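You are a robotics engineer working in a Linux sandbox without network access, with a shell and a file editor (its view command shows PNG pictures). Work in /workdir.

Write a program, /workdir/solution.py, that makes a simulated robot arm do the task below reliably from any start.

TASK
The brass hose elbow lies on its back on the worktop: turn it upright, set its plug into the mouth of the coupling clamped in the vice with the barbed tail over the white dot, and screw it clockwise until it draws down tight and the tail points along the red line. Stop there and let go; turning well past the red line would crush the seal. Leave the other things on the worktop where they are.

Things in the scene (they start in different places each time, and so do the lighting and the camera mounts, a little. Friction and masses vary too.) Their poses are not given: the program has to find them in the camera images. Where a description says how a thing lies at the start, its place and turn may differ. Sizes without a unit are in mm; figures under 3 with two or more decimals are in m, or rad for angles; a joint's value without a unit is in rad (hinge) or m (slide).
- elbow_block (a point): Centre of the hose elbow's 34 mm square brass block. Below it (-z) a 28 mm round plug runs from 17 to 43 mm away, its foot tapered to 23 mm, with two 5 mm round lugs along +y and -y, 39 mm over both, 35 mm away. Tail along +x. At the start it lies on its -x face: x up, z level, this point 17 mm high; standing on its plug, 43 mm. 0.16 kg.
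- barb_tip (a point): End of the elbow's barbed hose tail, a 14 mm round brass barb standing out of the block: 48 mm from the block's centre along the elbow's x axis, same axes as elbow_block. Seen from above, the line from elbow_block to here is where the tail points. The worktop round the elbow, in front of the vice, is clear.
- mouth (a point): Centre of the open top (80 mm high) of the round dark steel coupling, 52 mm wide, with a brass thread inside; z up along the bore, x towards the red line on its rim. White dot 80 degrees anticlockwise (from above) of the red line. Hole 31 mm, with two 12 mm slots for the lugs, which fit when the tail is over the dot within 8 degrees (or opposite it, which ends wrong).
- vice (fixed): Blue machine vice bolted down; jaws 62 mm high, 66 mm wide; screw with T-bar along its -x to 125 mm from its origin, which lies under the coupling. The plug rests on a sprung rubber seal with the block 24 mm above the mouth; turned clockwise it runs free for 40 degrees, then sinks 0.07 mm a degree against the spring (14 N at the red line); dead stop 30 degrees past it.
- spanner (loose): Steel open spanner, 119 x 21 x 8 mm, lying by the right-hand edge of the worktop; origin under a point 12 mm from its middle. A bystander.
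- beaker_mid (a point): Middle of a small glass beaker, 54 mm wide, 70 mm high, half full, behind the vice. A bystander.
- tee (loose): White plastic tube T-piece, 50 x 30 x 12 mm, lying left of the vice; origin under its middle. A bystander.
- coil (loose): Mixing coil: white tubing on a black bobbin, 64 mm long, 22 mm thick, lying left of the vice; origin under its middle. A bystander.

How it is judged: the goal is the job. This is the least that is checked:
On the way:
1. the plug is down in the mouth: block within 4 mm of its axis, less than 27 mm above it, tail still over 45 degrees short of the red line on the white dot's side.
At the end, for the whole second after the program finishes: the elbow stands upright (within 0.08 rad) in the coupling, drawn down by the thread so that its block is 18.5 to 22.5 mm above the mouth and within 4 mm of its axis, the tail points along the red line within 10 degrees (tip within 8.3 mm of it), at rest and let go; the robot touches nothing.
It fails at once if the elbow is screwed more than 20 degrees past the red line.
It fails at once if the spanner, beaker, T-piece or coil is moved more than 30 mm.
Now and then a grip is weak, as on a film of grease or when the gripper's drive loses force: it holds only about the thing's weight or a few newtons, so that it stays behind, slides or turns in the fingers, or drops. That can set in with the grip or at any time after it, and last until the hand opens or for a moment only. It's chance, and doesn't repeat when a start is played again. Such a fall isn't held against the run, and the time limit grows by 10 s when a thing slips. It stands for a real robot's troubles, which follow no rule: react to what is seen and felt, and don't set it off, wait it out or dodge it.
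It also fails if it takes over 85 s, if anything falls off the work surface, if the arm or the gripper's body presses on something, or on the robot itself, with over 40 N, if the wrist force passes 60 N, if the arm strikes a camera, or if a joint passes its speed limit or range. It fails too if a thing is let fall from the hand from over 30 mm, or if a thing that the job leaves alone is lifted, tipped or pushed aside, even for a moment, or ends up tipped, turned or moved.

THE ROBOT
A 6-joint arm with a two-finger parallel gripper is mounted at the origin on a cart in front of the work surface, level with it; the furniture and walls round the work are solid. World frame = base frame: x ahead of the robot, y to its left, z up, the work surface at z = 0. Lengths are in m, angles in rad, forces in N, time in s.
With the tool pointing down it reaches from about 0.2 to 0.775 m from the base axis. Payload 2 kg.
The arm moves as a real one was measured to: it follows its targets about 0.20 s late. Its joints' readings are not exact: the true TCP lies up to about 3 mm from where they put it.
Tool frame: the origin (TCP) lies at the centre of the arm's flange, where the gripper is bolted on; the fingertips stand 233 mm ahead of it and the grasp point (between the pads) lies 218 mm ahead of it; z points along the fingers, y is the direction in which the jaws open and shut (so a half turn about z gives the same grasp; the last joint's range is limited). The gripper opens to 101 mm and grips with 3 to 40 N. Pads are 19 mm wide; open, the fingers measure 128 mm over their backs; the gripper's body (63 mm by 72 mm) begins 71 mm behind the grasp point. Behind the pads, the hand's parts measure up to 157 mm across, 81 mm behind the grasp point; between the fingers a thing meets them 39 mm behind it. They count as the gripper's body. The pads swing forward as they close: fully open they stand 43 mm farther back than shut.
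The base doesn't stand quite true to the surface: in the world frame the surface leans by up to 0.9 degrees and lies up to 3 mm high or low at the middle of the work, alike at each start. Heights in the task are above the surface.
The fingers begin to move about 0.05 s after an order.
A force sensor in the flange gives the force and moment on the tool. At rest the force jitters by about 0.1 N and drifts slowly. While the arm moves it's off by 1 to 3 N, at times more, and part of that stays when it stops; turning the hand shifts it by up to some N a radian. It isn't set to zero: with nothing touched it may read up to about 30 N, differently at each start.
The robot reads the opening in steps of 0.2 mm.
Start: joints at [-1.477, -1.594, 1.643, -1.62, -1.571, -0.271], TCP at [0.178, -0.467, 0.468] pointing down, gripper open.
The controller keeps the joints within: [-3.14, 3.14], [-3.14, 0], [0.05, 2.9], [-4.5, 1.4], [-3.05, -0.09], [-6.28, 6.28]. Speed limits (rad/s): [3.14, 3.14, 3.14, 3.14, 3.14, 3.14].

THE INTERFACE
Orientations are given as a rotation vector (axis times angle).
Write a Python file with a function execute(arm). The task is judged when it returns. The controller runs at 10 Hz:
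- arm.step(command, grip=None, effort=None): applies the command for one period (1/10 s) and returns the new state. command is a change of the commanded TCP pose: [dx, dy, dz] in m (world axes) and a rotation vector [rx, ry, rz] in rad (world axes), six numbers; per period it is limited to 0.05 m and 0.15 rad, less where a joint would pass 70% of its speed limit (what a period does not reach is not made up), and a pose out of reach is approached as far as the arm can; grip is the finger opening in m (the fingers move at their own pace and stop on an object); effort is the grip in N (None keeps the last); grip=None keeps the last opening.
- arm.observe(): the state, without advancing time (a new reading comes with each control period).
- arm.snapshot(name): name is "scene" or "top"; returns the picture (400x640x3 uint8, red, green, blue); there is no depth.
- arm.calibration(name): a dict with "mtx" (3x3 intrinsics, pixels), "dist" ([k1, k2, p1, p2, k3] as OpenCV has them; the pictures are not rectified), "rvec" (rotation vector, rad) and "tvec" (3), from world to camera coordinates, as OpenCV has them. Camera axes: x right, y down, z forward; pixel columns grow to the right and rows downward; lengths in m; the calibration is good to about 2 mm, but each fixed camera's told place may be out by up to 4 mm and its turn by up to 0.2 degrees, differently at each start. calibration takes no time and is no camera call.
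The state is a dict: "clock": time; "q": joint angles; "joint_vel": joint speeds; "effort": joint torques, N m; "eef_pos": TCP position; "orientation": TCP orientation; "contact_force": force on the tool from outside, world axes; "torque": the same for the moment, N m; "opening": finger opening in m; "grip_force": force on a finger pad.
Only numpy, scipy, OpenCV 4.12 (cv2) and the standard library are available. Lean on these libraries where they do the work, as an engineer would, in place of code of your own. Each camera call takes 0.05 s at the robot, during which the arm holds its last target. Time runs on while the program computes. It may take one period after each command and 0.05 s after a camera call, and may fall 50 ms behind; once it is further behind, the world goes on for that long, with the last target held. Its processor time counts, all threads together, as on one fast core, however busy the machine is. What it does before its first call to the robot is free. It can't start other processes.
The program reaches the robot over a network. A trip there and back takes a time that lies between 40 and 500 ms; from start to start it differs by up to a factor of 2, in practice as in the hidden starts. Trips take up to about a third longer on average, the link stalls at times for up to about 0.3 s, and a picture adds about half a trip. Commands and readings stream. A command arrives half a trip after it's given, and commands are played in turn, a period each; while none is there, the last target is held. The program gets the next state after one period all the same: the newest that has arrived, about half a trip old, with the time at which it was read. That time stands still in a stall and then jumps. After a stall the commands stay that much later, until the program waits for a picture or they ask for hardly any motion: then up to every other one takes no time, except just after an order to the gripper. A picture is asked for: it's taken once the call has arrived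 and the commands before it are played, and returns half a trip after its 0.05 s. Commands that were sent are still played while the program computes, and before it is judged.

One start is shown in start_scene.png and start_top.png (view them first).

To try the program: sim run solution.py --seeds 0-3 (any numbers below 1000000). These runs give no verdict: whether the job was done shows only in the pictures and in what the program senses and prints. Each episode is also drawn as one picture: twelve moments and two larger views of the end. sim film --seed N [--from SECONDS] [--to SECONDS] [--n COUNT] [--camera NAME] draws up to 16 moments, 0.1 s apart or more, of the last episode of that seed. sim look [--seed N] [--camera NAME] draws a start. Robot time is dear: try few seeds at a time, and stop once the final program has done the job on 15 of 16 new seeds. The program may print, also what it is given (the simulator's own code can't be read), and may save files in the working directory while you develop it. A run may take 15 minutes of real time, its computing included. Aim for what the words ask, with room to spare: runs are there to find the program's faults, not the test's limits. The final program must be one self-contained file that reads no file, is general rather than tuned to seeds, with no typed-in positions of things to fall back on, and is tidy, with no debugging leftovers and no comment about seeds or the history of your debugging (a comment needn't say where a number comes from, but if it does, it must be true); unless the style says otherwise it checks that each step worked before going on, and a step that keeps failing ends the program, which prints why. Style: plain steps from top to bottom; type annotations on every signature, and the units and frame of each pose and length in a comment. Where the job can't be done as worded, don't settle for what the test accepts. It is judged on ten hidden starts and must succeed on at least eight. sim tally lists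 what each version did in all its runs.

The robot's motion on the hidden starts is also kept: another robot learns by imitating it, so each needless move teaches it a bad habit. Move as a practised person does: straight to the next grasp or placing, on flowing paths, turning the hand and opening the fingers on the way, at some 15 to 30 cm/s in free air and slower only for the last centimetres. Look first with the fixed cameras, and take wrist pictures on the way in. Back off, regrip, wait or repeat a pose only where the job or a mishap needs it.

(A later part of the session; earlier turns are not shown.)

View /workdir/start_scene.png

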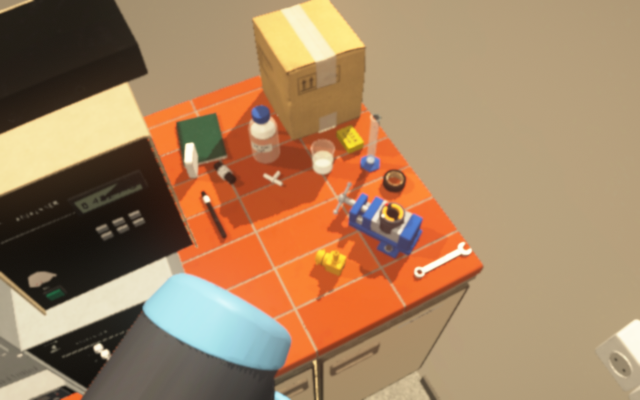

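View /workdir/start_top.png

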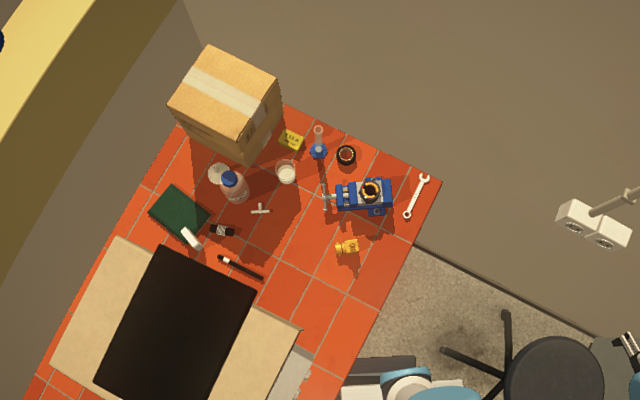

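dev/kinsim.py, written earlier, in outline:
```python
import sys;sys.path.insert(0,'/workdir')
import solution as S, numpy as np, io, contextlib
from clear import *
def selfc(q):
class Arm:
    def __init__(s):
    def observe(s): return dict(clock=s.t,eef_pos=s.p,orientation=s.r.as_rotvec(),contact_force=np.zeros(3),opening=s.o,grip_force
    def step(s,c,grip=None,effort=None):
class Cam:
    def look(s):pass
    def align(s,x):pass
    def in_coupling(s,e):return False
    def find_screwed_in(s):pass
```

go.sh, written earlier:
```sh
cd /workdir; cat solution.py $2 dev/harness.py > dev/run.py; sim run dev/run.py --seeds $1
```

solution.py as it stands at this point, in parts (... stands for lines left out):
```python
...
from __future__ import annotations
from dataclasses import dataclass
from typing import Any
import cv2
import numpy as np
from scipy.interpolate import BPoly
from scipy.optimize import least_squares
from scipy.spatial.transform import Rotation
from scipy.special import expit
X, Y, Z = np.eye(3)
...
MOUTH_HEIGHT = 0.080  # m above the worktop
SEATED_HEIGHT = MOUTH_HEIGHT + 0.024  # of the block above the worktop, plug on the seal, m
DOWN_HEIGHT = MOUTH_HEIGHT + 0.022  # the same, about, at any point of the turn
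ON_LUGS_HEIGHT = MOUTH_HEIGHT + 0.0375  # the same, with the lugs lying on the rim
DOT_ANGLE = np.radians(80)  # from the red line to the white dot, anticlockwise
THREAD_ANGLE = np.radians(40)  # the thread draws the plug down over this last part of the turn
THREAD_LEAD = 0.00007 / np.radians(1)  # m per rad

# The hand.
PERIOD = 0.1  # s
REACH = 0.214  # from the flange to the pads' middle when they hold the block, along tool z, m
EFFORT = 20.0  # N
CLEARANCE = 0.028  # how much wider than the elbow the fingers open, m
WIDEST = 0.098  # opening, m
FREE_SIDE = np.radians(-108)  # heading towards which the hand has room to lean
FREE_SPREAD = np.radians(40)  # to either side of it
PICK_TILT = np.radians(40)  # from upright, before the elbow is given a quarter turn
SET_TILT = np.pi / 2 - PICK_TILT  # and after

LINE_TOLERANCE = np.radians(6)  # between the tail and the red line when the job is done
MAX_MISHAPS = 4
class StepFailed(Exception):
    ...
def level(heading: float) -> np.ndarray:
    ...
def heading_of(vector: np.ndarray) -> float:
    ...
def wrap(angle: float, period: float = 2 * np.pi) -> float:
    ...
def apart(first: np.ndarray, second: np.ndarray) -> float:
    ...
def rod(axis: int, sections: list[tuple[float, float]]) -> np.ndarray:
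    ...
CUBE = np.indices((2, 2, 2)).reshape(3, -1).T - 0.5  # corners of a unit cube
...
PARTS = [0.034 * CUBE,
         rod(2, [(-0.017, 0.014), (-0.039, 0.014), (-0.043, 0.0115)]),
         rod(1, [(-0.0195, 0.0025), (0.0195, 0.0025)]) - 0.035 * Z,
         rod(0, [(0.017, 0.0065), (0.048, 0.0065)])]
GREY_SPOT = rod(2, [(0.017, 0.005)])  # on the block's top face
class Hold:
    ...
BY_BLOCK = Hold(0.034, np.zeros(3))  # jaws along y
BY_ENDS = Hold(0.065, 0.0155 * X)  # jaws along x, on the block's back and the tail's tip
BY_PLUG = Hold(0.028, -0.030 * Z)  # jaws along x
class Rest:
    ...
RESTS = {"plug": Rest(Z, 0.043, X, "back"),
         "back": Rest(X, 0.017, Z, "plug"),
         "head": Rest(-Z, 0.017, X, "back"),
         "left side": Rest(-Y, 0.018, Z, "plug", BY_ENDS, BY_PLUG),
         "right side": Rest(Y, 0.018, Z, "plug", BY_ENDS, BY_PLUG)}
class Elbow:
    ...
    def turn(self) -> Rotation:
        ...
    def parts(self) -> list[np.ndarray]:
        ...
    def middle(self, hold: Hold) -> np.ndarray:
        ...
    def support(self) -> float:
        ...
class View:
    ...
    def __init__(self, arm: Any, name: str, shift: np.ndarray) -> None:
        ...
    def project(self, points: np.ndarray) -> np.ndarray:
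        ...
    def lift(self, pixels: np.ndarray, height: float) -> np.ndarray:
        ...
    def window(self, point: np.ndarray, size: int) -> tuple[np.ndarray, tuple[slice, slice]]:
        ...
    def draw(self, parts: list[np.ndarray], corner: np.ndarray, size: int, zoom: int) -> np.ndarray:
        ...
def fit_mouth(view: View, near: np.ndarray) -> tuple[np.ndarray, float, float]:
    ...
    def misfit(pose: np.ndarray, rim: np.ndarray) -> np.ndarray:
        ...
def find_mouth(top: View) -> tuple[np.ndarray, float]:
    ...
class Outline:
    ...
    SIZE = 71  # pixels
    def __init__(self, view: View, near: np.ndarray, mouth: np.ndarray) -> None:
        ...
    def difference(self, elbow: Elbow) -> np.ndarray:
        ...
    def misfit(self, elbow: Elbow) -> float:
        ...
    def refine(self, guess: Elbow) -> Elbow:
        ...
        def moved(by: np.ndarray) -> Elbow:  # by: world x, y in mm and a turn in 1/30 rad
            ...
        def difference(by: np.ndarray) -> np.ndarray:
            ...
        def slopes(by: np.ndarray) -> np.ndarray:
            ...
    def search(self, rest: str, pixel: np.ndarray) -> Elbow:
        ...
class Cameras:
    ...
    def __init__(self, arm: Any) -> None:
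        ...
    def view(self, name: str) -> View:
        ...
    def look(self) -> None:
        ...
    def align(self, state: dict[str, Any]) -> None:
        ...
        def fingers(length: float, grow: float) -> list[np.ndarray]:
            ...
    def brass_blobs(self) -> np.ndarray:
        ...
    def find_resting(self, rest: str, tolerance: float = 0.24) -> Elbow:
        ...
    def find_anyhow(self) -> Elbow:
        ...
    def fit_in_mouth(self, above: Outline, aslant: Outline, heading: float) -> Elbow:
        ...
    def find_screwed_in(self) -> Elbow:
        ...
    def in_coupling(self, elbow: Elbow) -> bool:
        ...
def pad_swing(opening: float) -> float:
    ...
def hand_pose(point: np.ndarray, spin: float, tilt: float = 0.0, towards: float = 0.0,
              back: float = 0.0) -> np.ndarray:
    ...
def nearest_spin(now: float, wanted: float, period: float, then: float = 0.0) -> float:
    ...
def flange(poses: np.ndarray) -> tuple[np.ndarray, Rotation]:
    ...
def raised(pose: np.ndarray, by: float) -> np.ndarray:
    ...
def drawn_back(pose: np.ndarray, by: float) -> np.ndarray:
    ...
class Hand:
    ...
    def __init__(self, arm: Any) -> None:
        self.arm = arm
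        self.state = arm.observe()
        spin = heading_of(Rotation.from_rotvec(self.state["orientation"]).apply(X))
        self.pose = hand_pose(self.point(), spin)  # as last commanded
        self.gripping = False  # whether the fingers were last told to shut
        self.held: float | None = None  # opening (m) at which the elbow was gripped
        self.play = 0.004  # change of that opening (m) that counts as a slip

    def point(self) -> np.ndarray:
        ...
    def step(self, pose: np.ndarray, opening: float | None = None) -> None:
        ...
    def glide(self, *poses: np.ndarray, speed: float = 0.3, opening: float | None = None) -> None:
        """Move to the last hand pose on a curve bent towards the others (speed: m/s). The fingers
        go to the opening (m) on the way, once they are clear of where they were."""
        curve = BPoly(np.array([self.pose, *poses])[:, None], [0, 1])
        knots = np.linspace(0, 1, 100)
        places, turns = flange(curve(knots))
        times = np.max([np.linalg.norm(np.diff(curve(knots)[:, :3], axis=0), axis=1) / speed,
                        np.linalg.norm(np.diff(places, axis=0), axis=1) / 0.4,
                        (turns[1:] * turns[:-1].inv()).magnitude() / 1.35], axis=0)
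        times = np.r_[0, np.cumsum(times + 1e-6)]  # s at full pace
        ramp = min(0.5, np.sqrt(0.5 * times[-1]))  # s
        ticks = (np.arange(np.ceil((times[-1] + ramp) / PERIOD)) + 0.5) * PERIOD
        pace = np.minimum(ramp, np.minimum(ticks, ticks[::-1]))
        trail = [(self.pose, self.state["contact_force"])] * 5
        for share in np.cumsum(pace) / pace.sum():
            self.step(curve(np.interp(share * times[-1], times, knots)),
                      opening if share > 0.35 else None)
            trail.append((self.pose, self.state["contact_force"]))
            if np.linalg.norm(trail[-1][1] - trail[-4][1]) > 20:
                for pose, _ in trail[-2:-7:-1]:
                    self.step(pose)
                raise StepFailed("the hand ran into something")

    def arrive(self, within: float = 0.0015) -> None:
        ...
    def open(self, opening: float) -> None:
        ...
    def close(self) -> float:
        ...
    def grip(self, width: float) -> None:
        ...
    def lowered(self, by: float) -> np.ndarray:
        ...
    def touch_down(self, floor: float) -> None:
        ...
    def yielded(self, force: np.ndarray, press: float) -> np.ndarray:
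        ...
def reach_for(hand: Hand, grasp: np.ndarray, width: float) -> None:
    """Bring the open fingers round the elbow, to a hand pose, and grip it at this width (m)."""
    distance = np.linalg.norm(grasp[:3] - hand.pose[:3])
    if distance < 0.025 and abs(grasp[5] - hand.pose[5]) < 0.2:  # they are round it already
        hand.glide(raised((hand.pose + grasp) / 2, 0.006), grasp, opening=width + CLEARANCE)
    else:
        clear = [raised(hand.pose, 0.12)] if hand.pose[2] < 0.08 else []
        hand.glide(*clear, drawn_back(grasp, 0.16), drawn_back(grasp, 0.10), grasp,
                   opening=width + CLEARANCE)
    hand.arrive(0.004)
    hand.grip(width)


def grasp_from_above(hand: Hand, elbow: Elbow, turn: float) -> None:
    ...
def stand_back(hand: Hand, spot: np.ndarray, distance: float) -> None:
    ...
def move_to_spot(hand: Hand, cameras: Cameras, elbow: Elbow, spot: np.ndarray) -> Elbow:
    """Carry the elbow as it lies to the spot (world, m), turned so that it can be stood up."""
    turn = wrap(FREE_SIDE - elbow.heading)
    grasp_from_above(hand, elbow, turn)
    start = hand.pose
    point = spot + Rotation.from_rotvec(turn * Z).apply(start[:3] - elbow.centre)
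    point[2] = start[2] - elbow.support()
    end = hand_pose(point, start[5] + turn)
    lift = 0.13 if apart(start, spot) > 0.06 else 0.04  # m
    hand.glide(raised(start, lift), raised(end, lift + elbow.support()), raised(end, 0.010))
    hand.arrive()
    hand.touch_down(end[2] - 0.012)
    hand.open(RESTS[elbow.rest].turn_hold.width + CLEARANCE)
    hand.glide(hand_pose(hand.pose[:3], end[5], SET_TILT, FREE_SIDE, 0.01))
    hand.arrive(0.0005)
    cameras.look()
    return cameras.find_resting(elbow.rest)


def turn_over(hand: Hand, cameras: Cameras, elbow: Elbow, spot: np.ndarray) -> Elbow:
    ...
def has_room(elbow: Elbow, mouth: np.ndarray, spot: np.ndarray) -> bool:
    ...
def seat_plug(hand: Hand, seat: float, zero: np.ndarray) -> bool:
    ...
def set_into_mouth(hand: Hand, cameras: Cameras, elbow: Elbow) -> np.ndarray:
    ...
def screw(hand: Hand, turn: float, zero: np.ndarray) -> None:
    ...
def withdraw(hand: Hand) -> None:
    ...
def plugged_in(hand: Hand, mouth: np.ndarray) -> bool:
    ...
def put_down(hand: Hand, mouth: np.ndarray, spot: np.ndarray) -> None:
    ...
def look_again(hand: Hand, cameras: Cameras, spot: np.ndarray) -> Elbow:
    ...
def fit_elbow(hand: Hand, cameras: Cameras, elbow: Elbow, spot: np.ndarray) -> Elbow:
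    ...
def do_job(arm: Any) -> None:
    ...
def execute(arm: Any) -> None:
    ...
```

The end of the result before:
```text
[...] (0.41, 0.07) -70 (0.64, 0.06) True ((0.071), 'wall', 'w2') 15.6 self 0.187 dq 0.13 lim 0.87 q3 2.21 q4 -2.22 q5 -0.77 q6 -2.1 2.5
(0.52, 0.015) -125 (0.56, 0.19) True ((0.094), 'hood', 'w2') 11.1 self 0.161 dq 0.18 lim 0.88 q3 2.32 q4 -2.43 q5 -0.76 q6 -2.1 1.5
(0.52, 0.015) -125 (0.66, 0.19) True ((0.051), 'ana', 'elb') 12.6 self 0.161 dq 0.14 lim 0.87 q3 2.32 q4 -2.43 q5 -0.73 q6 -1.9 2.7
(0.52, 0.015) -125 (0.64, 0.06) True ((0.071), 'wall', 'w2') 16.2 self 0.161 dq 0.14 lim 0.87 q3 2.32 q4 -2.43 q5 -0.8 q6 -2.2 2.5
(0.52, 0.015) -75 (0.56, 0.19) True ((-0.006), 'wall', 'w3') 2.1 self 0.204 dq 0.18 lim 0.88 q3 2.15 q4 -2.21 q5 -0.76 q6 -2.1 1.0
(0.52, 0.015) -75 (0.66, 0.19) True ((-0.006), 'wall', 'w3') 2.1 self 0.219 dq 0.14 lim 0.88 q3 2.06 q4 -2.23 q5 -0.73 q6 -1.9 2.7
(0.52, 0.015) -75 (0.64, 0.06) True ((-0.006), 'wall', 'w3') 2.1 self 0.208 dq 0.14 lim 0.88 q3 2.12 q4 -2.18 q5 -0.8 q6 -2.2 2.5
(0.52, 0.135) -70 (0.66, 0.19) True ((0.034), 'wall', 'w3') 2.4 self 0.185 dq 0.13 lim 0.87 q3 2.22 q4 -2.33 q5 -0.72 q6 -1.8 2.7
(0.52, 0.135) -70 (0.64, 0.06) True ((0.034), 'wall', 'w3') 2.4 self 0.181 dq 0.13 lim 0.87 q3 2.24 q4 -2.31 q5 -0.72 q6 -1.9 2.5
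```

```bash
cd /workdir; python3 - <<'E'
s=open('solution.py').read()
def rep(a,b):
    global s
    assert s.count(a)==1,a
    s=s.replace(a,b)
rep('''        hand.glide(*clear, drawn_back(grasp, 0.16), drawn_back(grasp, 0.10), grasp,
                   opening=width + CLEARANCE)''','''        behind = drawn_back(grasp, 0.03)
        hand.glide(*clear, raised(behind, 0.13), raised(behind, 0.08), grasp,
                   opening=width + CLEARANCE)''')
rep('''        places, turns = flange(curve(knots))
        times = np.max([np.linalg.norm(np.diff(curve(knots)[:, :3], axis=0), axis=1) / speed,
                        np.linalg.norm(np.diff(places, axis=0), axis=1) / 0.4,
                        (turns[1:] * turns[:-1].inv()).magnitude() / 1.35], axis=0)
''','''        moves = np.diff(curve(knots), axis=0)
        turns = np.linalg.norm(moves[:, 3:5], axis=1) + np.abs(moves[:, 5])
        times = np.max([np.linalg.norm(moves[:, :3], axis=1) / speed,
                        np.linalg.norm(np.diff(flange(curve(knots))[0], axis=0), axis=1) / FLANGE_SPEED,
                        turns / TURN_SPEED], axis=0)
''')
rep('''FREE_SIDE =''','''FLANGE_SPEED = 0.38  # at most, m/s
TURN_SPEED = 1.4  # leaning and spinning together, at most, rad/s
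FREE_SIDE =''')
open('solution.py','w').write(s)
E
cd dev; python3 kinsim.py | sed 's/np.float64//g' | awk 'NR%3==1'; cat > kin2.py <<'E'
from kinsim import *
rng=np.random.default_rng(0)
for t in range(24):
    m=np.array([rng.uniform(.56,.66),rng.uniform(.06,.19)]);e=np.array([rng.uniform(.41,.5),rng.uniform(.03,.14)])
    a=Arm();h=S.Hand(a);c=Cam();c.mouth=np.r_[m,.08];c.line=np.radians(rng.uniform(30,130));o=np.r_[e-m,0];c.spot=c.mouth*[1,1,0]+.135*o/np.linalg.norm(o)
    r=rng.choice(list(S.RESTS));el=S.Elbow(r,c.spot+np.r_[rng.uniform(-.05,.05,2),S.RESTS[r].height],rng.uniform(-3,3))
    S.Hand.grip=lambda s,w:None;S.Hand.open=lambda s,w:None
    with contextlib.redirect_stdout(io.StringIO()):
        h.glide(S.hand_pose(c.spot+.1*S.Z,rng.uniform(-2,1.3)));n=len(a.Q);S.stand_back(h,c.spot,.08 if t%4 else .22);S.fit_elbow(h,c,el,c.spot)
    Q=np.array(a.Q[n:]);cl=[clr(q) for q in Q[::5]]
    print(r,len(Q)/10,min(cl),'self',min(selfc(q) for q in Q[::5]),'dq',np.abs(np.diff(Q,axis=0)).max().round(2),'lim',round(a.mx,2),'q3',Q[:,2].max().round(2),'q6',Q[:,5].min().round(1),Q[:,5].max().round(1))
E
python3 kin2.py | sed 's/np.float64//g'
```

```text
(0.41, 0.14) -130 (0.56, 0.19) True ((0.036), 'ana', 'elb') 1.7999999999999998 self 0.03 dq 0.18 lim 0.9 q3 2.73 q4 -2.67 q5 -0.75 q6 -2.0 1.7
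(0.41, 0.14) -70 (0.56, 0.19) True ((0.04), 'ana', 'w2') 9.6 self 0.117 dq 0.15 lim 0.9 q3 2.47 q4 -2.29 q5 -0.75 q6 -2.0 1.0
(0.41, 0.07) -130 (0.56, 0.19) True ((0.049), 'ana', 'elb') 1.7999999999999998 self 0.052 dq 0.16 lim 0.9 q3 2.67 q4 -2.4 q5 -0.77 q6 -2.1 1.5
(0.41, 0.07) -70 (0.56, 0.19) True ((0.071), 'ana', 'w2') 9.9 self 0.147 dq 0.16 lim 0.9 q3 2.38 q4 -2.25 q5 -0.77 q6 -2.1 1.0
(0.52, 0.015) -125 (0.56, 0.19) True ((0.094), 'hood', 'w2') 11.1 self 0.161 dq 0.18 lim 0.9 q3 2.32 q4 -2.43 q5 -0.76 q6 -2.1 1.5
(0.52, 0.015) -75 (0.56, 0.19) True ((0.017), 'wall', 'w3') 2.4 self 0.204 dq 0.18 lim 0.9 q3 2.15 q4 -2.21 q5 -0.76 q6 -2.1 1.0
(0.52, 0.135) -70 (0.66, 0.19) True ((0.051), 'ana', 'elb') 12.6 self 0.185 dq 0.14 lim 0.92 q3 2.22 q4 -2.33 q5 -0.72 q6 -1.8 2.7
left side 22.5 ((0.073), 'sock', 'w2') self 0.173 dq 0.17 lim 0.9 q3 2.28 q6 -2.6 1.8
right side 22.6 ((0.07), 'wall', 'w2') self 0.191 dq 0.14 lim 0.92 q3 2.2 q6 0.8 4.9
back 21.8 ((0.049), 'ana', 'w2') self 0.158 dq 0.15 lim 0.93 q3 2.33 q6 -2.3 4.5
left side 22.3 ((0.076), 'ana', 'elb') self 0.173 dq 0.15 lim 0.88 q3 2.27 q6 -2.2 1.8
head 20.9 ((0.057), 'sock', 'w3') self 0.188 dq 0.16 lim 0.91 q3 2.21 q6 -5.2 1.5
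back 15.2 ((0.099), 'ana', 'elb') self 0.119 dq 0.17 lim 0.91 q3 2.48 q6 -2.1 1.3
right side 25.4 ((0.081), 'ana', 'elb') self 0.178 dq 0.15 lim 0.93 q3 2.26 q6 -1.4 5.0
plug 11.4 ((0.072), 'ana', 'elb') self 0.212 dq 0.13 lim 0.91 q3 2.1 q6 0.0 4.1
head 26.9 ((0.069), 'ana', 'elb') self 0.181 dq 0.16 lim 0.93 q3 2.24 q6 -2.6 1.4
head 26.6 ((0.066), 'ana', 'elb') self 0.162 dq 0.14 lim 0.89 q3 2.32 q6 -5.0 4.2
back 21.5 ((0.067), 'ana', 'w2') self 0.184 dq 0.14 lim 0.89 q3 2.23 q6 -1.9 4.2
head 26.8 ((0.087), 'ana', 'elb') self 0.19 dq 0.15 lim 0.9 q3 2.2 q6 -2.2 1.8
left side 23.0 ((0.05), 'sock', 'w2') self 0.189 dq 0.15 lim 0.9 q3 2.22 q6 -5.1 1.1
plug 9.7 ((0.101), 'tray', 'upper') self 0.199 dq 0.15 lim 0.88 q3 2.18 q6 -2.4 -0.5
left side 22.4 ((0.064), 'ana', 'w2') self 0.15 dq 0.15 lim 0.91 q3 2.36 q6 -2.2 1.9
right side 22.0 ((0.095), 'sock', 'w3') self 0.177 dq 0.16 lim 0.91 q3 2.25 q6 -2.2 2.8
left side 22.2 ((0.05), 'ana', 'w2') self 0.12 dq 0.15 lim 0.89 q3 2.46 q6 -2.1 1.9
plug 10.5 ((0.076), 'ana', 'elb') self 0.212 dq 0.15 lim 0.91 q3 2.11 q6 0.8 3.1
back 21.6 ((0.071), 'ana', 'elb') self 0.184 dq 0.14 lim 0.93 q3 2.23 q6 -5.1 1.2
left side 23.7 ((0.043), 'ana', 'w1') self 0.134 dq 0.16 lim 0.92 q3 2.43 q6 -2.3 2.2
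plug 10.0 ((0.087), 'sock', 'w3') self 0.187 dq 0.16 lim 0.83 q3 2.22 q6 -2.6 0.9
head 22.2 ((0.1), 'tray', 'upper') self 0.046 dq 0.21 lim 0.93 q3 2.69 q6 -2.2 4.7
back 21.4 ((0.084), 'ana', 'elb') self 0.188 dq 0.15 lim 0.89 q3 2.21 q6 -2.3 1.7
plug 9.9 ((0.064), 'ana', 'elb') self 0.213 dq 0.15 lim 0.92 q3 2.1 q6 1.0 3.1
```

```bash
cd /workdir; python3 - <<'E'
import re
s=open('solution.py').read()
def rep(a,b):
    global s
    assert s.count(a)==1,a
    s=s.replace(a,b)
rep('''    distance = np.linalg.norm(grasp[:3] - hand.pose[:3])
    if distance < 0.025 and abs(grasp[5] - hand.pose[5]) < 0.2:  # they are round it already
''','''    way = grasp[:3] - hand.pose[:3]  # world, m
    if (np.linalg.norm(way) < 0.04 and abs(way @ flange(grasp)[1].apply(Y)) < 0.008
            and abs(grasp[5] - hand.pose[5]) < 0.2):  # they are on either side of it already
''')
rep('''    hand.open(RESTS[elbow.rest].turn_hold.width + CLEARANCE)
    hand.glide(hand_pose(hand.pose[:3], end[5], SET_TILT, FREE_SIDE, 0.01))
    hand.arrive(0.0005)
''','''    hand.open(rest.carry_hold.width + CLEARANCE)

    middle = Elbow(elbow.rest, spot + rest.height * Z, FREE_SIDE).middle(rest.turn_hold)
    beside = hand_pose(middle, end[5], SET_TILT, FREE_SIDE, 0.03)
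    hand.glide(raised(hand.pose, 0.04), raised(beside, 0.02), beside,
               opening=rest.turn_hold.width + CLEARANCE)
    hand.arrive()
''')
rep('''    turn = wrap(FREE_SIDE - elbow.heading)
''','''    rest, turn = RESTS[elbow.rest], wrap(FREE_SIDE - elbow.heading)
''')
open('dev/solution_dbg.py','w').write(s)
s=re.sub(r'\n *print\("[A-Z]+", [^\n]*','',s)
open('solution.py','w').write(s)
E
cat -n solution.py | sed -n '130,800p'; awk 'length>100' solution.py
```

```text
   130	    def turn(self) -> Rotation:
   131	        """Elbow frame to world."""
   132	        rest, across = RESTS[self.rest], level(self.heading)
   133	        return Rotation.from_matrix(np.c_[Z, across, np.cross(Z, across)]
   134	                                    @ [rest.up, rest.across, np.cross(rest.up, rest.across)])
   135	
   136	    def parts(self) -> list[np.ndarray]:
   137	        """Outline points of its convex parts (world, m)."""
   138	        turn = self.turn()
   139	        return [self.centre + turn.apply(part) for part in PARTS]
   140	
   141	    def middle(self, hold: Hold) -> np.ndarray:
   142	        """The point to grasp (world, m)."""
   143	        return self.centre + self.turn().apply(hold.middle)
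   144	
   145	    def support(self) -> float:
   146	        """Height (m) of its lowest point above the worktop."""
   147	        return self.centre[2] - RESTS[self.rest].height
   148	
   149	
   150	# ---------------------------------------------------------------- seeing
   151	
   152	class View:
   153	    """One picture with its camera's calibration."""
   154	
   155	    def __init__(self, arm: Any, name: str, shift: np.ndarray) -> None:
   156	        """shift: where the calibration puts things, less where they are (world, m)."""
   157	        self.name = name
   158	        self.rgb = arm.snapshot(name).astype(np.float32)
   159	        self.cal = arm.calibration(name)
   160	        self.shift = shift
   161	        self.blur = {"top": 0.5, "scene": 0.9}[name]  # softness of an edge, pixels
   162	        red, green, blue = (self.rgb + 1).transpose(2, 0, 1)
   163	        yellow = (green - blue) / red  # higher on brass than on tile, lit or shaded
   164	        warm = (red - blue) / red > 0.4  # brass or tile
   165	        glaring = red > 230  # where the red channel clips, tile looks yellower
   166	        tile = np.full_like(yellow, min(0.23, np.percentile(yellow[warm & ~glaring], 20)))
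   167	        if np.count_nonzero(warm & glaring) > 0.25 * np.count_nonzero(warm):
   168	            tile[glaring] = np.percentile(yellow[warm & glaring], 60)
   169	        self.brass = warm * np.clip((yellow - tile - 0.05) / 0.11, 0, 1)  # share of each pixel
   170	
   171	    def project(self, points: np.ndarray) -> np.ndarray:
   172	        """Pixels (n, 2) of world points (m)."""
   173	        cal = self.cal
   174	        return cv2.projectPoints(points.reshape(-1, 3) + self.shift, cal["rvec"], cal["tvec"],
   175	                                 cal["mtx"], cal["dist"])[0].reshape(-1, 2)
   176	
   177	    def lift(self, pixels: np.ndarray, height: float) -> np.ndarray:
   178	        """World points (n, 3; m) that the pixels show, if they lie at this height (m)."""
   179	        to_world = Rotation.from_rotvec(self.cal["rvec"]).inv()
   180	        eye = -to_world.apply(self.cal["tvec"]) - self.shift
   181	        flat = cv2.undistortPoints(np.asarray(pixels, float).reshape(-1, 1, 2),
   182	                                   self.cal["mtx"], self.cal["dist"]).reshape(-1, 2)
   183	        rays = to_world.apply(np.c_[flat, np.ones(len(flat))])
   184	        return eye + rays * (height - eye[2]) / rays[:, 2:]
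   185	
   186	    def window(self, point: np.ndarray, size: int) -> tuple[np.ndarray, tuple[slice, slice]]:
   187	        """Corner pixel and array slices of a square of the picture round a world point (m)."""
   188	        corner = np.clip(self.project(point)[0].round().astype(int) - size // 2,
   189	                         0, np.array(self.brass.shape[::-1]) - size)
   190	        return corner, np.s_[corner[1]:corner[1] + size, corner[0]:corner[0] + size]
   191	
   192	    def draw(self, parts: list[np.ndarray], corner: np.ndarray, size: int, zoom: int) -> np.ndarray:
   193	        """Enlarged silhouette (0 or 1) of convex parts (world points, m) in a window."""
   194	        image = np.zeros((zoom * size, zoom * size), np.float32)
   195	        for part in parts:
   196	            pixels = zoom * (self.project(part) - corner + 0.5) - 0.5
   197	            cv2.fillConvexPoly(image, cv2.convexHull((16 * pixels).astype(np.int32)), 1, shift=4)
   198	        return image
   199	
   200	
   201	def fit_mouth(view: View, near: np.ndarray) -> tuple[np.ndarray, float, float]:
   202	    """Mouth centre (world, m), red line's heading, and share of the rim's pattern explained."""
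   203	    grid = np.mgrid[-15:16, -15:16].T.reshape(-1, 2)  # pixels
   204	    radius = np.linalg.norm(view.lift(view.project(near) + grid, MOUTH_HEIGHT) - near, axis=1)
   205	    ring = (np.abs(radius - 0.018) < 0.003).reshape(31, 31).astype(np.float32)
   206	    corner, box = view.window(near, 81)
   207	    brass = (view.rgb[box][..., :2].min(axis=2) - view.rgb[box][..., 2]).clip(0)
   208	    best = cv2.minMaxLoc(cv2.matchTemplate(brass, ring, cv2.TM_CCOEFF_NORMED))[3]
   209	    pixels = corner + best + 15 + grid
   210	    points = 1000 * view.lift(pixels, MOUTH_HEIGHT)[:, :2]  # world, mm
   211	    colours = view.rgb[pixels[:, 1], pixels[:, 0]]
   212	
   213	    def misfit(pose: np.ndarray, rim: np.ndarray) -> np.ndarray:
   214	        """Colours of the rim's pixels less its pattern at pose = (world x, y in mm, heading)."""
   215	        spot = ((points[rim] - pose[:2]) @ [1, 1j]) * np.exp(-1j * pose[2])  # mouth frame, mm
   216	        from_dot = spot * np.exp(-1j * DOT_ANGLE)
   217	        depth = [abs(spot) - 18,  # mm inside the steel rim, the slotted thread, the line, the dot
   218	                 np.minimum(3.1 - abs(abs(spot) - 17.6), abs(from_dot.real) - 5.7),
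   219	                 3.0 - np.maximum(abs(spot.imag), abs(spot.real - 22.5)),
   220	                 3.2 - abs(from_dot - 23.5)]
   221	        areas = np.c_[np.ones(len(spot)), expit(np.array(depth).T / (1.3 * view.blur))]
   222	        return (colours[rim] - areas @ np.linalg.lstsq(areas, colours[rim], rcond=None)[0]).ravel()
   223	
   224	    centre = points[len(points) // 2]
   225	    rim = np.linalg.norm(points - centre, axis=1) < 24.5
   226	    starts = [np.r_[centre, turn] for turn in np.radians(np.arange(0, 360, 10))]
   227	    first = min(starts, key=lambda pose: np.sum(misfit(pose, rim) ** 2))
   228	    fits = [least_squares(misfit, first + [0, 0, half], args=(rim,)) for half in (0, np.pi)]
   229	    pose = min(fits, key=lambda fit: fit.cost).x
   230	    rim = np.linalg.norm(points - pose[:2], axis=1) < 24.5
   231	    fit = least_squares(misfit, pose, args=(rim,))
   232	    match = 1 - fit.fun.var() / colours[rim].var(axis=0).mean()
   233	    return np.r_[fit.x[:2] / 1000, MOUTH_HEIGHT], fit.x[2], match
   234	
   235	
   236	def find_mouth(top: View) -> tuple[np.ndarray, float]:
   237	    """Mouth centre (world, m) and the red line's heading, sought on the large blue things."""
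   238	    red, green, blue = top.rgb.transpose(2, 0, 1)
   239	    paint = ((blue > 1.35 * red) & (blue > 1.15 * green) & (blue > 50)).astype(np.uint8)
   240	    paint = cv2.morphologyEx(paint, cv2.MORPH_CLOSE, np.ones((9, 9)))
   241	    _, _, stats, centres = cv2.connectedComponentsWithStats(paint)
   242	    for blob in 1 + np.argsort(-stats[1:, cv2.CC_STAT_AREA])[:4]:
   243	        mouth, line, match = fit_mouth(top, top.lift(centres[blob], MOUTH_HEIGHT)[0])
   244	        if match > 0.65:
   245	            return mouth, line
   246	    raise StepFailed("the coupling's mouth is not to be seen")
   247	
   248	
   249	class Outline:
   250	    """The brass that a view shows round a point, to compare the elbow's silhouette with."""
   251	    SIZE = 71  # pixels
   252	
   253	    def __init__(self, view: View, near: np.ndarray, mouth: np.ndarray) -> None:
   254	        """near, mouth: world, m. The brass ring in the mouth is left out of the comparison."""
   255	        self.view = view
   256	        self.corner, box = view.window(near, self.SIZE)
   257	        self.brass, red = view.brass[box], view.rgb[box][..., 0]
   258	        outer, inner = (view.draw([mouth + rod(2, [(0.0, radius)])], self.corner, self.SIZE, 1)
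   259	                        for radius in (0.022, 0.011))
   260	        self.known = outer == inner
   261	        if view.name == "scene":  # here shaded brass looks like tile, and the hand may hide some
   262	            self.known &= (self.brass > 0.5) | (red > 0.8 * np.median(red))
   263	        self.area = max(self.brass[self.known].sum(), 50.0)  # pixels
   264	
   265	    def difference(self, elbow: Elbow) -> np.ndarray:
   266	        """Drawn less seen brass per pixel, scaled so that the squares sum to the misfit."""
   267	        drawn = self.view.draw(elbow.parts(), self.corner, self.SIZE, 4)
   268	        if elbow.rest == "plug":
   269	            spot = elbow.centre + elbow.turn().apply(GREY_SPOT)
   270	            drawn -= self.view.draw([spot], self.corner, self.SIZE, 4)
   271	        drawn = cv2.resize(drawn, self.brass.shape, interpolation=cv2.INTER_AREA)
   272	        drawn = cv2.GaussianBlur(drawn, (0, 0), self.view.blur)
   273	        return (drawn - self.brass)[self.known] / np.sqrt(self.area)
   274	
   275	    def misfit(self, elbow: Elbow) -> float:
   276	        """Mismatched area as a share of the brass seen."""
   277	        return float(np.sum(self.difference(elbow) ** 2))
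   278	
   279	    def refine(self, guess: Elbow) -> Elbow:
   280	        """The best fitting place and heading near a guess, at the same height."""
   281	        def moved(by: np.ndarray) -> Elbow:  # by: world x, y in mm and a turn in 1/30 rad
   282	            return Elbow(guess.rest, guess.centre + np.r_[by[:2], 0] / 1000,
   283	                         guess.heading + by[2] / 30)
   284	
   285	        def difference(by: np.ndarray) -> np.ndarray:
   286	            return self.difference(moved(by))
   287	
   288	        def slopes(by: np.ndarray) -> np.ndarray:
   289	            return np.array([difference(by + step) - difference(by - step)
   290	                             for step in np.eye(3)]).T / 2
   291	
   292	        return moved(least_squares(difference, np.zeros(3), slopes,
   293	                                   x_scale=5.0, max_nfev=10, ftol=1e-3).x)
   294	
   295	    def search(self, rest: str, pixel: np.ndarray) -> Elbow:
   296	        """The best fit on the worktop for a way of resting, given the brass's middle pixel."""
   297	        middle = self.view.lift(pixel, RESTS[rest].height)[0]
   298	        guesses = []
   299	        for heading in np.radians(np.arange(0, 360, 20)):
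   300	            bulk = Elbow(rest, middle, heading).turn().apply([0.004, 0.0, -0.010])
   301	            guesses.append(Elbow(rest, middle - bulk * [1, 1, 0], heading))
   302	        return min(map(self.refine, sorted(guesses, key=self.misfit)[:2]), key=self.misfit)
   303	
   304	
   305	class Cameras:
   306	    """What the fixed cameras tell of the coupling and the elbow."""
   307	
   308	    def __init__(self, arm: Any) -> None:
   309	        self.arm = arm
   310	        self.shifts = {"top": np.zeros(3), "scene": np.zeros(3)}  # see View; world, m
   311	        self.aligned = False  # whether the shifts have been measured against the hand
   312	        self.top, scene = self.view("top"), self.view("scene")
   313	        self.mouth, self.line = find_mouth(self.top)  # world, m; the red line's heading
   314	        mouth, line, _ = fit_mouth(scene, self.mouth)
   315	        if apart(mouth, self.mouth) < 0.02 and abs(wrap(line - self.line)) < 0.1:
   316	            self.shifts["scene"] += mouth - self.mouth
   317	            self.line += wrap(line - self.line) / 3
   318	
   319	    def view(self, name: str) -> View:
   320	        return View(self.arm, name, self.shifts[name])
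   321	
   322	    def look(self) -> None:
   323	        """Take a new picture from the top."""
   324	        self.top = self.view("top")
   325	
   326	    def align(self, state: dict[str, Any]) -> None:
   327	        """Take the cameras' error out, using the black fingertips of the leaning, open hand."""
   328	        size, zoom, margin = 72, 6, 36  # pixels; enlargement; search range in enlarged pixels
   329	        tool = Rotation.from_rotvec(state["orientation"])
   330	        tip = 0.2313 - pad_swing(state["opening"])  # where the fingers look to end, tool z, m
   331	
   332	        def fingers(length: float, grow: float) -> list[np.ndarray]:
   333	            """Both fingers' last stretch (world, m) of this length, grown all round (m)."""
   334	            box = CUBE * (np.array([0.019, 0.0125, length]) + 2 * grow)
   335	            aside = (state["opening"] + 0.0125) / 2
   336	            return [state["eef_pos"] + tool.apply(box + [0, side * aside, tip - length / 2])
   337	                    for side in (-1, 1)]
   338	
   339	        tips = state["eef_pos"] + tool.apply(tip * Z)  # world, m
   340	        corner, box = self.top.window(tips, size)
   341	        red = cv2.resize(self.top.rgb[box][..., 0], None, fx=zoom, fy=zoom)
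   342	        black, tile = np.percentile(red, [2, 80])
   343	        dark = np.clip(1.5 - 4 * (red - black) / (tile - black), 0, 1).astype(np.float32)
   344	        inner = np.s_[margin:-margin, margin:-margin]
   345	        pattern = self.top.draw(fingers(0.030, -0.0007), corner, size, zoom)[inner]
   346	        mask = self.top.draw(fingers(0.004, 0.004), corner, size, zoom)[inner]
   347	        worst = pattern[mask > 0].sum()
   348	        misfit, _, best, _ = cv2.minMaxLoc(cv2.matchTemplate(dark, pattern, cv2.TM_SQDIFF, mask=mask))
   349	        if misfit > 0.35 * worst:
   350	            raise StepFailed("the fingertips are not to be seen")
   351	        seen = self.top.project(tips) + (np.array(best) - margin) / zoom
   352	        error = self.top.lift(seen, tips[2])[0] - tips  # world, m
   353	        for shift in self.shifts.values():
   354	            shift += error
   355	        self.mouth = self.mouth - error
   356	        self.aligned = True
   357	
   358	    def brass_blobs(self) -> np.ndarray:
   359	        """Middle pixels of the two largest brass-coloured patches near the vice."""
   360	        top = self.top
   361	        brass = cv2.morphologyEx((top.brass > 0.6).astype(np.uint8), cv2.MORPH_CLOSE, np.ones((3, 3)))
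   362	        _, _, stats, centres = cv2.connectedComponentsWithStats(brass)
   363	        area = stats[:, cv2.CC_STAT_AREA]
   364	        offsets = top.lift(centres, 0.02) - self.mouth
   365	        near = ((np.linalg.norm(offsets, axis=1) < 0.35) & (area > 120) & (area < 600)
   366	                & (offsets @ level(heading_of(self.mouth)) < 0.12))
   367	        return centres[near][np.argsort(-area[near])[:2]]
   368	
   369	    def find_resting(self, rest: str, tolerance: float = 0.24) -> Elbow:
   370	        """The elbow in the last picture, resting on the worktop in this way, within a misfit."""
   371	        for pixel in self.brass_blobs():
   372	            outline = Outline(self.top, self.top.lift(pixel, 0.02)[0], self.mouth)
< truncated lines 244-416 >
...      """Close on the elbow, which is this wide (m); a grip that feels wrong is taken again."""
   546	        for _ in range(3):
   547	            opening = self.close()
   548	            if abs(opening - width) < 0.0025 and self.state["grip_force"] > EFFORT / 2:
   549	                self.held, self.play = opening, 0.004
   550	                return
   551	            self.open(min(max(opening, width) + CLEARANCE, WIDEST))
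   552	            if opening < width / 2:
   553	                break
   554	        raise StepFailed("the fingers get no firm grip on the elbow")
   555	
   556	    def lowered(self, by: float) -> np.ndarray:
   557	        """The pose lowered (m), but never so far below the arm that meeting a thing would hurt."""
   558	        return raised(self.pose, np.clip(self.point()[2] - 0.0028 - self.pose[2], -by, max(0.0, -by)))
   559	
   560	    def touch_down(self, floor: float) -> None:
   561	        """Lower the hand until the elbow meets its support, or down to a height (world z, m)."""
   562	        zero = self.state["contact_force"]
   563	        for _ in range(150):
   564	            if self.state["contact_force"][2] - zero[2] > 4 or self.point()[2] < floor:
   565	                return
   566	            self.step(self.lowered(0.001))
   567	        raise StepFailed("the hand does not come down")
   568	
   569	    def yielded(self, force: np.ndarray, press: float) -> np.ndarray:
   570	        """Next hand pose, giving way to a force (world, N) sideways and pressing down (N)."""
   571	        sideways = force[:2] * max(0.0, 1 - 2.0 / (np.linalg.norm(force[:2]) + 1e-6))
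   572	        down = np.clip(0.00005 * (press - force[2]), -0.0005, 0.0012)
   573	        return self.lowered(down) + np.r_[np.clip(0.00007 * sideways, -0.0006, 0.0006), 0, 0, 0, 0]
   574	
   575	
   576	# ---------------------------------------------------------------- the steps of the job
   577	
   578	def reach_for(hand: Hand, grasp: np.ndarray, width: float) -> None:
   579	    """Bring the open fingers round the elbow, to a hand pose, and grip it at this width (m)."""
   580	    way = grasp[:3] - hand.pose[:3]  # world, m
   581	    if (np.linalg.norm(way) < 0.04 and abs(way @ flange(grasp)[1].apply(Y)) < 0.008
   582	            and abs(grasp[5] - hand.pose[5]) < 0.2):  # they are on either side of it already
   583	        hand.glide(raised((hand.pose + grasp) / 2, 0.006), grasp, opening=width + CLEARANCE)
   584	    else:
   585	        clear = [raised(hand.pose, 0.12)] if hand.pose[2] < 0.08 else []
   586	        behind = drawn_back(grasp, 0.03)
   587	        hand.glide(*clear, raised(behind, 0.13), raised(behind, 0.08), grasp,
   588	                   opening=width + CLEARANCE)
   589	    hand.arrive(0.004)
   590	    hand.grip(width)
   591	
   592	
   593	def grasp_from_above(hand: Hand, elbow: Elbow, turn: float) -> None:
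   594	    """Grip the elbow with the hand upright, so that it can then be turned (anticlockwise)."""
   595	    hold = RESTS[elbow.rest].carry_hold
   596	    point = elbow.middle(hold)  # world, m
   597	    top = max(part[:, 2].max() for part in elbow.parts())
   598	    point[2] = max(point[2] + 0.005, top - 0.030)
   599	    back = pad_swing(0.034) - pad_swing(hold.width)
   600	    spin = nearest_spin(hand.pose[5], elbow.heading, np.pi, turn)
   601	    reach_for(hand, hand_pose(point, spin, back=back), hold.width)
   602	
   603	
   604	def stand_back(hand: Hand, spot: np.ndarray, distance: float) -> None:
   605	    """Lean the hand out of the cameras' way, a distance (m) to the free side of a world point."""
   606	    spin = nearest_spin(hand.pose[5], FREE_SIDE, np.pi)
   607	    away = hand_pose(spot + distance * level(FREE_SIDE) + 0.11 * Z, spin, SET_TILT, FREE_SIDE)
   608	    hand.glide(raised(hand.pose, 0.06), raised(hand.pose, 0.08), raised(away, 0.04), away,
   609	               opening=max(0.062, hand.state["opening"]))
   610	    hand.arrive()
   611	
   612	
   613	def move_to_spot(hand: Hand, cameras: Cameras, elbow: Elbow, spot: np.ndarray) -> Elbow:
   614	    """Carry the elbow as it lies to the spot (world, m), turned so that it can be stood up."""
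   615	    rest, turn = RESTS[elbow.rest], wrap(FREE_SIDE - elbow.heading)
   616	    grasp_from_above(hand, elbow, turn)
   617	    start = hand.pose
   618	    point = spot + Rotation.from_rotvec(turn * Z).apply(start[:3] - elbow.centre)
   619	    point[2] = start[2] - elbow.support()
   620	    end = hand_pose(point, start[5] + turn)
   621	    lift = 0.13 if apart(start, spot) > 0.06 else 0.04  # m
   622	    hand.glide(raised(start, lift), raised(end, lift + elbow.support()), raised(end, 0.010))
   623	    hand.arrive()
   624	    hand.touch_down(end[2] - 0.012)
   625	    hand.open(rest.carry_hold.width + CLEARANCE)
   626	
   627	    middle = Elbow(elbow.rest, spot + rest.height * Z, FREE_SIDE).middle(rest.turn_hold)
   628	    beside = hand_pose(middle, end[5], SET_TILT, FREE_SIDE, 0.03)
   629	    hand.glide(raised(hand.pose, 0.04), raised(beside, 0.02), beside,
   630	               opening=rest.turn_hold.width + CLEARANCE)
   631	    hand.arrive()
   632	    cameras.look()
   633	    return cameras.find_resting(elbow.rest)
   634	
   635	
   636	def turn_over(hand: Hand, cameras: Cameras, elbow: Elbow, spot: np.ndarray) -> Elbow:
   637	    """Give the elbow a quarter turn, set it on the spot (world, m) and see how it stands."""
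   638	    rest, hold = RESTS[elbow.rest], RESTS[elbow.rest].turn_hold
   639	    back = 0.009 + pad_swing(0.034) - pad_swing(hold.width)  # keeps the fingertips off the worktop
   640	    spin = nearest_spin(hand.pose[5], elbow.heading, np.pi)
   641	    pick = hand_pose(elbow.middle(hold), spin, PICK_TILT, elbow.heading, back)
   642	    reach_for(hand, pick, hold.width)
   643	
   644	    # Half a turn about the slanted hand's own axis swaps the elbow's level and upright axes.
   645	    # The spin it ends at leaves room for the clockwise turns to the dot and to the red line.
   646	    spin = nearest_spin(spin, spin + FREE_SIDE - elbow.heading + np.pi, 2 * np.pi, -np.pi)
   647	    place = hand_pose(spot + RESTS[rest.next_rest].height * Z, spin, SET_TILT, FREE_SIDE, back)
   648	    hand.glide(raised(pick, 0.06), raised(place, 0.035), raised(place, 0.009))
   649	    hand.arrive()
   650	    hand.touch_down(place[2] - 0.012)
   651	    hand.open(hold.width + CLEARANCE)
   652	    hand.arrive(0.0005)
   653	
   654	    cameras.look()
   655	    cameras.align(hand.arm.observe())
   656	    return cameras.find_resting(rest.next_rest)
   657	
   658	
   659	def has_room(elbow: Elbow, mouth: np.ndarray, spot: np.ndarray) -> bool:
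   660	    """Whether a slanted hand can grasp the elbow where it lies (mouth, spot: world, m)."""
   661	    before_vice = (mouth - elbow.centre) @ level(heading_of(mouth)) > 0.07
   662	    return (elbow.support() < 0.01 and before_vice and apart(elbow.centre, spot) < 0.15
   663	            and abs(wrap(elbow.heading - FREE_SIDE)) < FREE_SPREAD)
   664	
   665	
   666	def seat_plug(hand: Hand, seat: float, zero: np.ndarray) -> bool:
   667	    """Lower the plug onto the seal, letting the mouth centre it; False if it stops short.
   668	    seat: the hand's expected height there (world z, m). zero: force (world, N) in free air."""
   669	    heights = []  # of the hand while it has been pressing, world z, m
   670	    for _ in range(100):
   671	        force, height = hand.state["contact_force"] - zero, hand.point()[2]
   672	        heights = heights + [height] if force[2] > 4 else []
   673	        if len(heights) > 1 and height < seat + 0.008:
   674	            return True
   675	        if len(heights) > 9 and heights[-9] - height < 0.0003:
   676	            return False
   677	        if height < seat - 0.006:
   678	            raise StepFailed("the elbow slides up in the fingers")
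   679	        free = force[2] < 2.5 and np.linalg.norm(force) < 4
   680	        hand.step(hand.yielded(force, np.inf if free else 10.0))
   681	    return False
   682	
   683	
   684	def set_into_mouth(hand: Hand, cameras: Cameras, elbow: Elbow) -> np.ndarray:
   685	    """Carry the gripped, standing elbow into the mouth with its tail over the dot.
   686	    Returns the force reading (world, N) with nothing touched."""
   687	    start = hand.pose
   688	    spin = start[5] + wrap(cameras.line + DOT_ANGLE - elbow.heading)
   689	    rim = hand_pose(cameras.mouth + start[2] * Z, spin)  # the plug's foot level with the mouth
   690	    firmness = hand.state["grip_force"]  # N; it changes when the block slides along the pads
   691	    hand.play = 0.0008  # the pads toe in when the block has slid down to their tips
   692	    hand.glide(raised(start, 0.14), raised(rim, 0.045), raised(rim, 0.030), raised(rim, 0.007))
   693	    hand.arrive()
   694	    hand.play = 0.004
   695	    slid = abs(hand.state["grip_force"] - firmness) > 3
   696	    zero = hand.state["contact_force"]
   697	    sides = iter(np.radians([0, 60, 120, 180, 240, 300]))
   698	    while not seat_plug(hand, start[2] + SEATED_HEIGHT - elbow.centre[2], zero):
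   699	        side = next(sides, None)
   700	        if slid or side is None or abs(hand.point()[2] - rim[2]) > 0.004:
   701	            raise StepFailed("the plug does not go down into the mouth")
   702	        print("The plug's foot is on the rim; trying beside that place.")
   703	        beside = rim + np.r_[0.0045 * level(side), 0, 0, 0]
   704	        hand.glide(raised(hand.pose, 0.008), raised(beside, 0.004), raised(beside, 0.003))
   705	        hand.arrive()
   706	    return zero
   707	
   708	
   709	def screw(hand: Hand, turn: float, zero: np.ndarray) -> None:
   710	    """Turn clockwise by an angle to the red line, following the thread down.
   711	    zero is the force reading (world, N) with nothing touched."""
   712	    count = int(abs(turn) / 0.07) + 3
   713	    left = turn * (1 + np.cos(np.linspace(0, np.pi, count + 1))) / 2  # angle still to turn
   714	    for before, after in zip(left, np.r_[left[1:], 0.0]):
   715	        force = hand.state["contact_force"] - zero
   716	        if np.linalg.norm(force) > 35:
   717	            raise StepFailed("the elbow jams in the thread")
   718	        sink = THREAD_LEAD * (min(before, THREAD_ANGLE) - min(after, THREAD_ANGLE))
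   719	        hand.step(hand.yielded(force, 4.0) - [0, 0, sink, 0, 0, before - after])
   720	    for _ in range(2):  # the arm follows late
   721	        hand.step(hand.pose)
   722	
   723	
   724	def withdraw(hand: Hand) -> None:
   725	    """Let go, and move the hand up and out of the cameras' way."""
   726	    hand.open(0.050)
   727	    away = raised(hand.pose, 0.07) + np.r_[0.12 * level(FREE_SIDE), 0, 0, 0]
   728	    hand.glide(raised(hand.pose, 0.05), raised(hand.pose, 0.07), away)
   729	    hand.arrive(0.01)
   730	
   731	
   732	def plugged_in(hand: Hand, mouth: np.ndarray) -> bool:
   733	    """Whether the hand is so low over the mouth (world, m) that the plug must be inside."""
   734	    return apart(hand.pose, mouth) < 0.010 and hand.point()[2] < ON_LUGS_HEIGHT + 0.007
   735	
   736	
   737	def put_down(hand: Hand, mouth: np.ndarray, spot: np.ndarray) -> None:
   738	    """After a mishap, set down whatever is still in the fingers (mouth, spot: world, m)."""
   739	    hand.held = None
   740	    if not hand.gripping or plugged_in(hand, mouth) or hand.close() < 0.004:
   741	        return
   742	    above = np.r_[spot + 0.085 * Z, hand.pose[3:]]
   743	    if apart(hand.pose, mouth) < 0.09:
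   744	        hand.glide(raised(hand.pose, 0.05), raised(above, 0.12), above, speed=0.15)
   745	    elif hand.pose[2] > above[2]:
   746	        hand.glide(raised(above, 0.03), above, speed=0.15)
   747	    hand.arrive(0.004)
   748	    hand.touch_down(0.025)
   749	    slope = abs(flange(hand.pose)[1].apply(Y)[2])  # of the jaws: the lower one needs room to open
   750	    hand.glide(raised(hand.pose, 0.003 + slope * CLEARANCE / 2))
   751	    hand.arrive()
   752	    hand.open(min(hand.state["opening"] + CLEARANCE, WIDEST))
   753	
   754	
   755	def look_again(hand: Hand, cameras: Cameras, spot: np.ndarray) -> Elbow:
   756	    """Find the elbow after a mishap, from farther back if the hand hides it (spot: world, m)."""
   757	    try:
   758	        if plugged_in(hand, cameras.mouth):
   759	            withdraw(hand)
   760	        else:
   761	            stand_back(hand, spot, 0.08)
   762	        cameras.look()
   763	        if not cameras.aligned:
   764	            cameras.align(hand.arm.observe())
   765	        return cameras.find_anyhow()
   766	    except StepFailed:
   767	        stand_back(hand, spot, 0.22)
   768	        cameras.look()
   769	        return cameras.find_anyhow()
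   770	
   771	
   772	def fit_elbow(hand: Hand, cameras: Cameras, elbow: Elbow, spot: np.ndarray) -> Elbow:
   773	    """Do what is left of the job from where the elbow is; returns how it is seen to end up.
   774	    spot: the place on the worktop (world, m) where it is stood up."""
   775	    # Stand it on its plug.
   776	    while not cameras.in_coupling(elbow) and (elbow.rest != "plug" or elbow.support() > 0.01):
   777	        if has_room(elbow, cameras.mouth, spot):
   778	            elbow = turn_over(hand, cameras, elbow, spot)
   779	        else:
   780	            elbow = move_to_spot(hand, cameras, elbow, spot)
   781	
   782	    # Take it from above and seat it on the seal.
   783	    grasp_from_above(hand, elbow, wrap(cameras.line + DOT_ANGLE - elbow.heading) - DOT_ANGLE)
   784	    if cameras.in_coupling(elbow):
   785	        zero, turn = hand.state["contact_force"], wrap(elbow.heading - cameras.line)
   786	        if turn > THREAD_ANGLE and not seat_plug(hand, hand.pose[2], zero):
   787	            raise StepFailed("the plug does not go down onto the seal")
   788	    else:
   789	        zero, turn = set_into_mouth(hand, cameras, elbow), DOT_ANGLE
   790	
   791	    # Screw it to the red line, let go and look.
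   792	    screw(hand, turn, zero)
   793	    withdraw(hand)
   794	    cameras.look()
   795	    return cameras.find_screwed_in()
   796	
   797	
   798	def do_job(arm: Any) -> None:
   799	    """Find the things and fit the elbow, taking the job up again after a mishap."""
   800	    hand, cameras = Hand(arm), Cameras(arm)
        misfit, _, best, _ = cv2.minMaxLoc(cv2.matchTemplate(dark, pattern, cv2.TM_SQDIFF, mask=mask))
        brass = cv2.morphologyEx((top.brass > 0.6).astype(np.uint8), cv2.MORPH_CLOSE, np.ones((3, 3)))
        return self.state["eef_pos"] + Rotation.from_rotvec(self.state["orientation"]).apply(REACH * Z)
                        np.linalg.norm(np.diff(flange(curve(knots))[0], axis=0), axis=1) / FLANGE_SPEED,
        return raised(self.pose, np.clip(self.point()[2] - 0.0028 - self.pose[2], -by, max(0.0, -by)))
```

```bash
cd /workdir; python3 - <<'E'
import re
s=open('dev/solution_dbg.py').read()
def rep(a,b):
    global s
    assert s.count(a)==1,a
    s=s.replace(a,b)
rep('''        misfit, _, best, _ = cv2.minMaxLoc(cv2.matchTemplate(dark, pattern, cv2.TM_SQDIFF, mask=mask))
''','''        misfits = cv2.matchTemplate(dark, pattern, cv2.TM_SQDIFF, mask=mask)
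        misfit, _, best, _ = cv2.minMaxLoc(misfits)
''')
rep('''        brass = cv2.morphologyEx((top.brass > 0.6).astype(np.uint8), cv2.MORPH_CLOSE, np.ones((3, 3)))
''','''        brass = (top.brass > 0.6).astype(np.uint8)
        brass = cv2.morphologyEx(brass, cv2.MORPH_CLOSE, np.ones((3, 3)))
''')
rep('''        return self.state["eef_pos"] + Rotation.from_rotvec(self.state["orientation"]).apply(REACH * Z)
''','''        tool = Rotation.from_rotvec(self.state["orientation"])
        return self.state["eef_pos"] + tool.apply(REACH * Z)
''')
rep('''        turns = np.linalg.norm(moves[:, 3:5]''','''        swings = np.diff(flange(curve(knots))[0], axis=0)
        turns = np.linalg.norm(moves[:, 3:5]''')
rep('np.linalg.norm(np.diff(flange(curve(knots))[0], axis=0), axis=1) / FLANGE_SPEED','np.linalg.norm(swings, axis=1) / FLANGE_SPEED')
rep('''        return raised(self.pose, np.clip(self.point()[2] - 0.0028 - self.pose[2], -by, max(0.0, -by)))
''','''        room = max(0.0, self.pose[2] - self.point()[2] + 0.0028)  # m
        return raised(self.pose, -min(by, room))
''')
rep('hand.arrive(0.0005)','hand.arrive(0.001)')
s=s.replace('self.play = 0.004','self.play = SLIP').replace('opening, 0.004\n','opening, SLIP\n').replace('hand.play = 0.004','hand.play = SLIP')
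rep('hand.play = 0.0008  # the pads toe in when the block has slid down to their tips','hand.play = TOE_IN')
rep('''FLANGE_SPEED =''','''SLIP = 0.004  # change of the opening that shows the elbow lost or twisted in the fingers, m
TOE_IN = 0.0008  # the same for a hanging elbow that has slid down to the pads' tips, m
FLANGE_SPEED =''')
rep('''    return (elbow.support() < 0.01 and before_vice and apart(elbow.centre, spot) < 0.15
            and abs(wrap(elbow.heading - FREE_SIDE)) < FREE_SPREAD)''','''    in_the_clear = apart(elbow.centre, spot) < (0.16 if before_vice else 0.03)
    return (elbow.support() < 0.01 and in_the_clear
            and abs(wrap(elbow.heading - FREE_SIDE)) < FREE_SPREAD)''')
rep('''    # Stand it on its plug.
    while not cameras.in_coupling(elbow) and (elbow.rest != "plug" or elbow.support() > 0.01):
        if has_room(elbow, cameras.mouth, spot):
            elbow = turn_over(hand, cameras, elbow, spot)
        else:
            elbow = move_to_spot(hand, cameras, elbow, spot)
''','''    # Stand it on its plug.
    elbow = stand_up(hand, cameras, elbow, spot)
''')
rep('''def seat_plug(''','''def stand_up(hand: Hand, cameras: Cameras, elbow: Elbow, spot: np.ndarray) -> Elbow:
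    """Get the elbow standing on its plug, on the spot (world, m) unless it stands already."""
    for _ in range(5):
        if cameras.in_coupling(elbow) or (elbow.rest == "plug" and elbow.support() < 0.01):
            return elbow
        if has_room(elbow, cameras.mouth, spot):
            elbow = turn_over(hand, cameras, elbow, spot)
        else:
            elbow = move_to_spot(hand, cameras, elbow, spot)
    raise StepFailed("the elbow does not come to stand on its plug")


def seat_plug(''')
open('dev/solution_dbg.py','w').write(s)
s=re.sub(r'\n *print\("[A-Z]+", [^\n]*','',s)
open('solution.py','w').write(s)
E
sed -i 's/cat solution.py/cat dev/solution_dbg.py/' dev/go.sh; cd dev; rm -rf lock_*
(echo 'PLAN=[(2,6)]'; cat tamper.py) > tp.py; sh go.sh 14 dev/tp.py | grep -v ANY
rm -rf lock_*; (echo 'PLAN=[(1,14),(2,9)]'; cat tamper.py) > tp.py; sh go.sh 17-18 dev/tp.py | grep -v ANY
cat > tq.py <<'E'

_al=Cameras.align
def _bad(s,st): _al(s,st); s.mouth=s.mouth+[-.005,.004,0]
Cameras.align=_bad
_sc=screw; _W={'on':False,'n':0}
def screw(h,t,z):
    _W['n']+=1;_W['on']=_W['n']==1
    try: _sc(h,t,z)
    finally: _W['on']=False
def tamper(log,c,grip,effort): return (c,0.,3.) if _W['on'] else (c,grip,effort)
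E
sh go.sh 145 dev/tq.py
```

```text
seed 14: ran (46.49 s, 0.61 s of it while the program computed)
  peaks (forces smoothed over 0.04 s; joint_speed as a share of its limit): {'wrist_N': 20.14, 'joint_speed': 0.46}
  printed:
    PLAN (2, 6)
    Mishap at 12.7 s: the elbow slipped in the fingers.
    Done: the tail is seen 2.2 degrees off the red line.
    log 22
seed 14 drawn, picture: /workdir/pics/film_41_14.png
1 run
seed 17: stopped at 6.68 s: the force at the wrist passed 60 N (6.68 s, 0.09 s of it while the program computed)
  peaks (forces smoothed over 0.04 s; joint_speed as a share of its limit): {'wrist_N': 60.0, 'joint_speed': 0.4}
  printed:
    PLAN (1, 14)
    Mishap at 4.8 s: the elbow slipped in the fingers.
    Stopped: the hand ran into something.
    log 23
seed 18: ran (38.35 s, 0.57 s of it while the program computed)
  peaks (forces smoothed over 0.04 s; joint_speed as a share of its limit): {'wrist_N': 17.22, 'joint_speed': 0.49}
  printed:
    PLAN (2, 9)
    Mishap at 12.5 s: the elbow slipped in the fingers.
    Done: the tail is seen 0.3 degrees off the red line.
    log 24
seed 17 drawn, picture: /workdir/pics/film_43_17.png
seed 18 drawn, picture: /workdir/pics/film_43_18.png
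2 run
seed 145: ran (28.29 s, 0.14 s of it while the program computed)
  peaks (forces smoothed over 0.04 s; joint_speed as a share of its limit): {'wrist_N': 22.43, 'joint_speed': 0.41}
  printed:
    The plug's foot is on the rim; trying beside that place.
    Done: the tail is seen 1.5 degrees off the red line.
    log 25
seed 145 drawn, picture: /workdir/pics/film_44_145.png
1 run
sed: -e expression #1, char 27: unknown option to 's'
```

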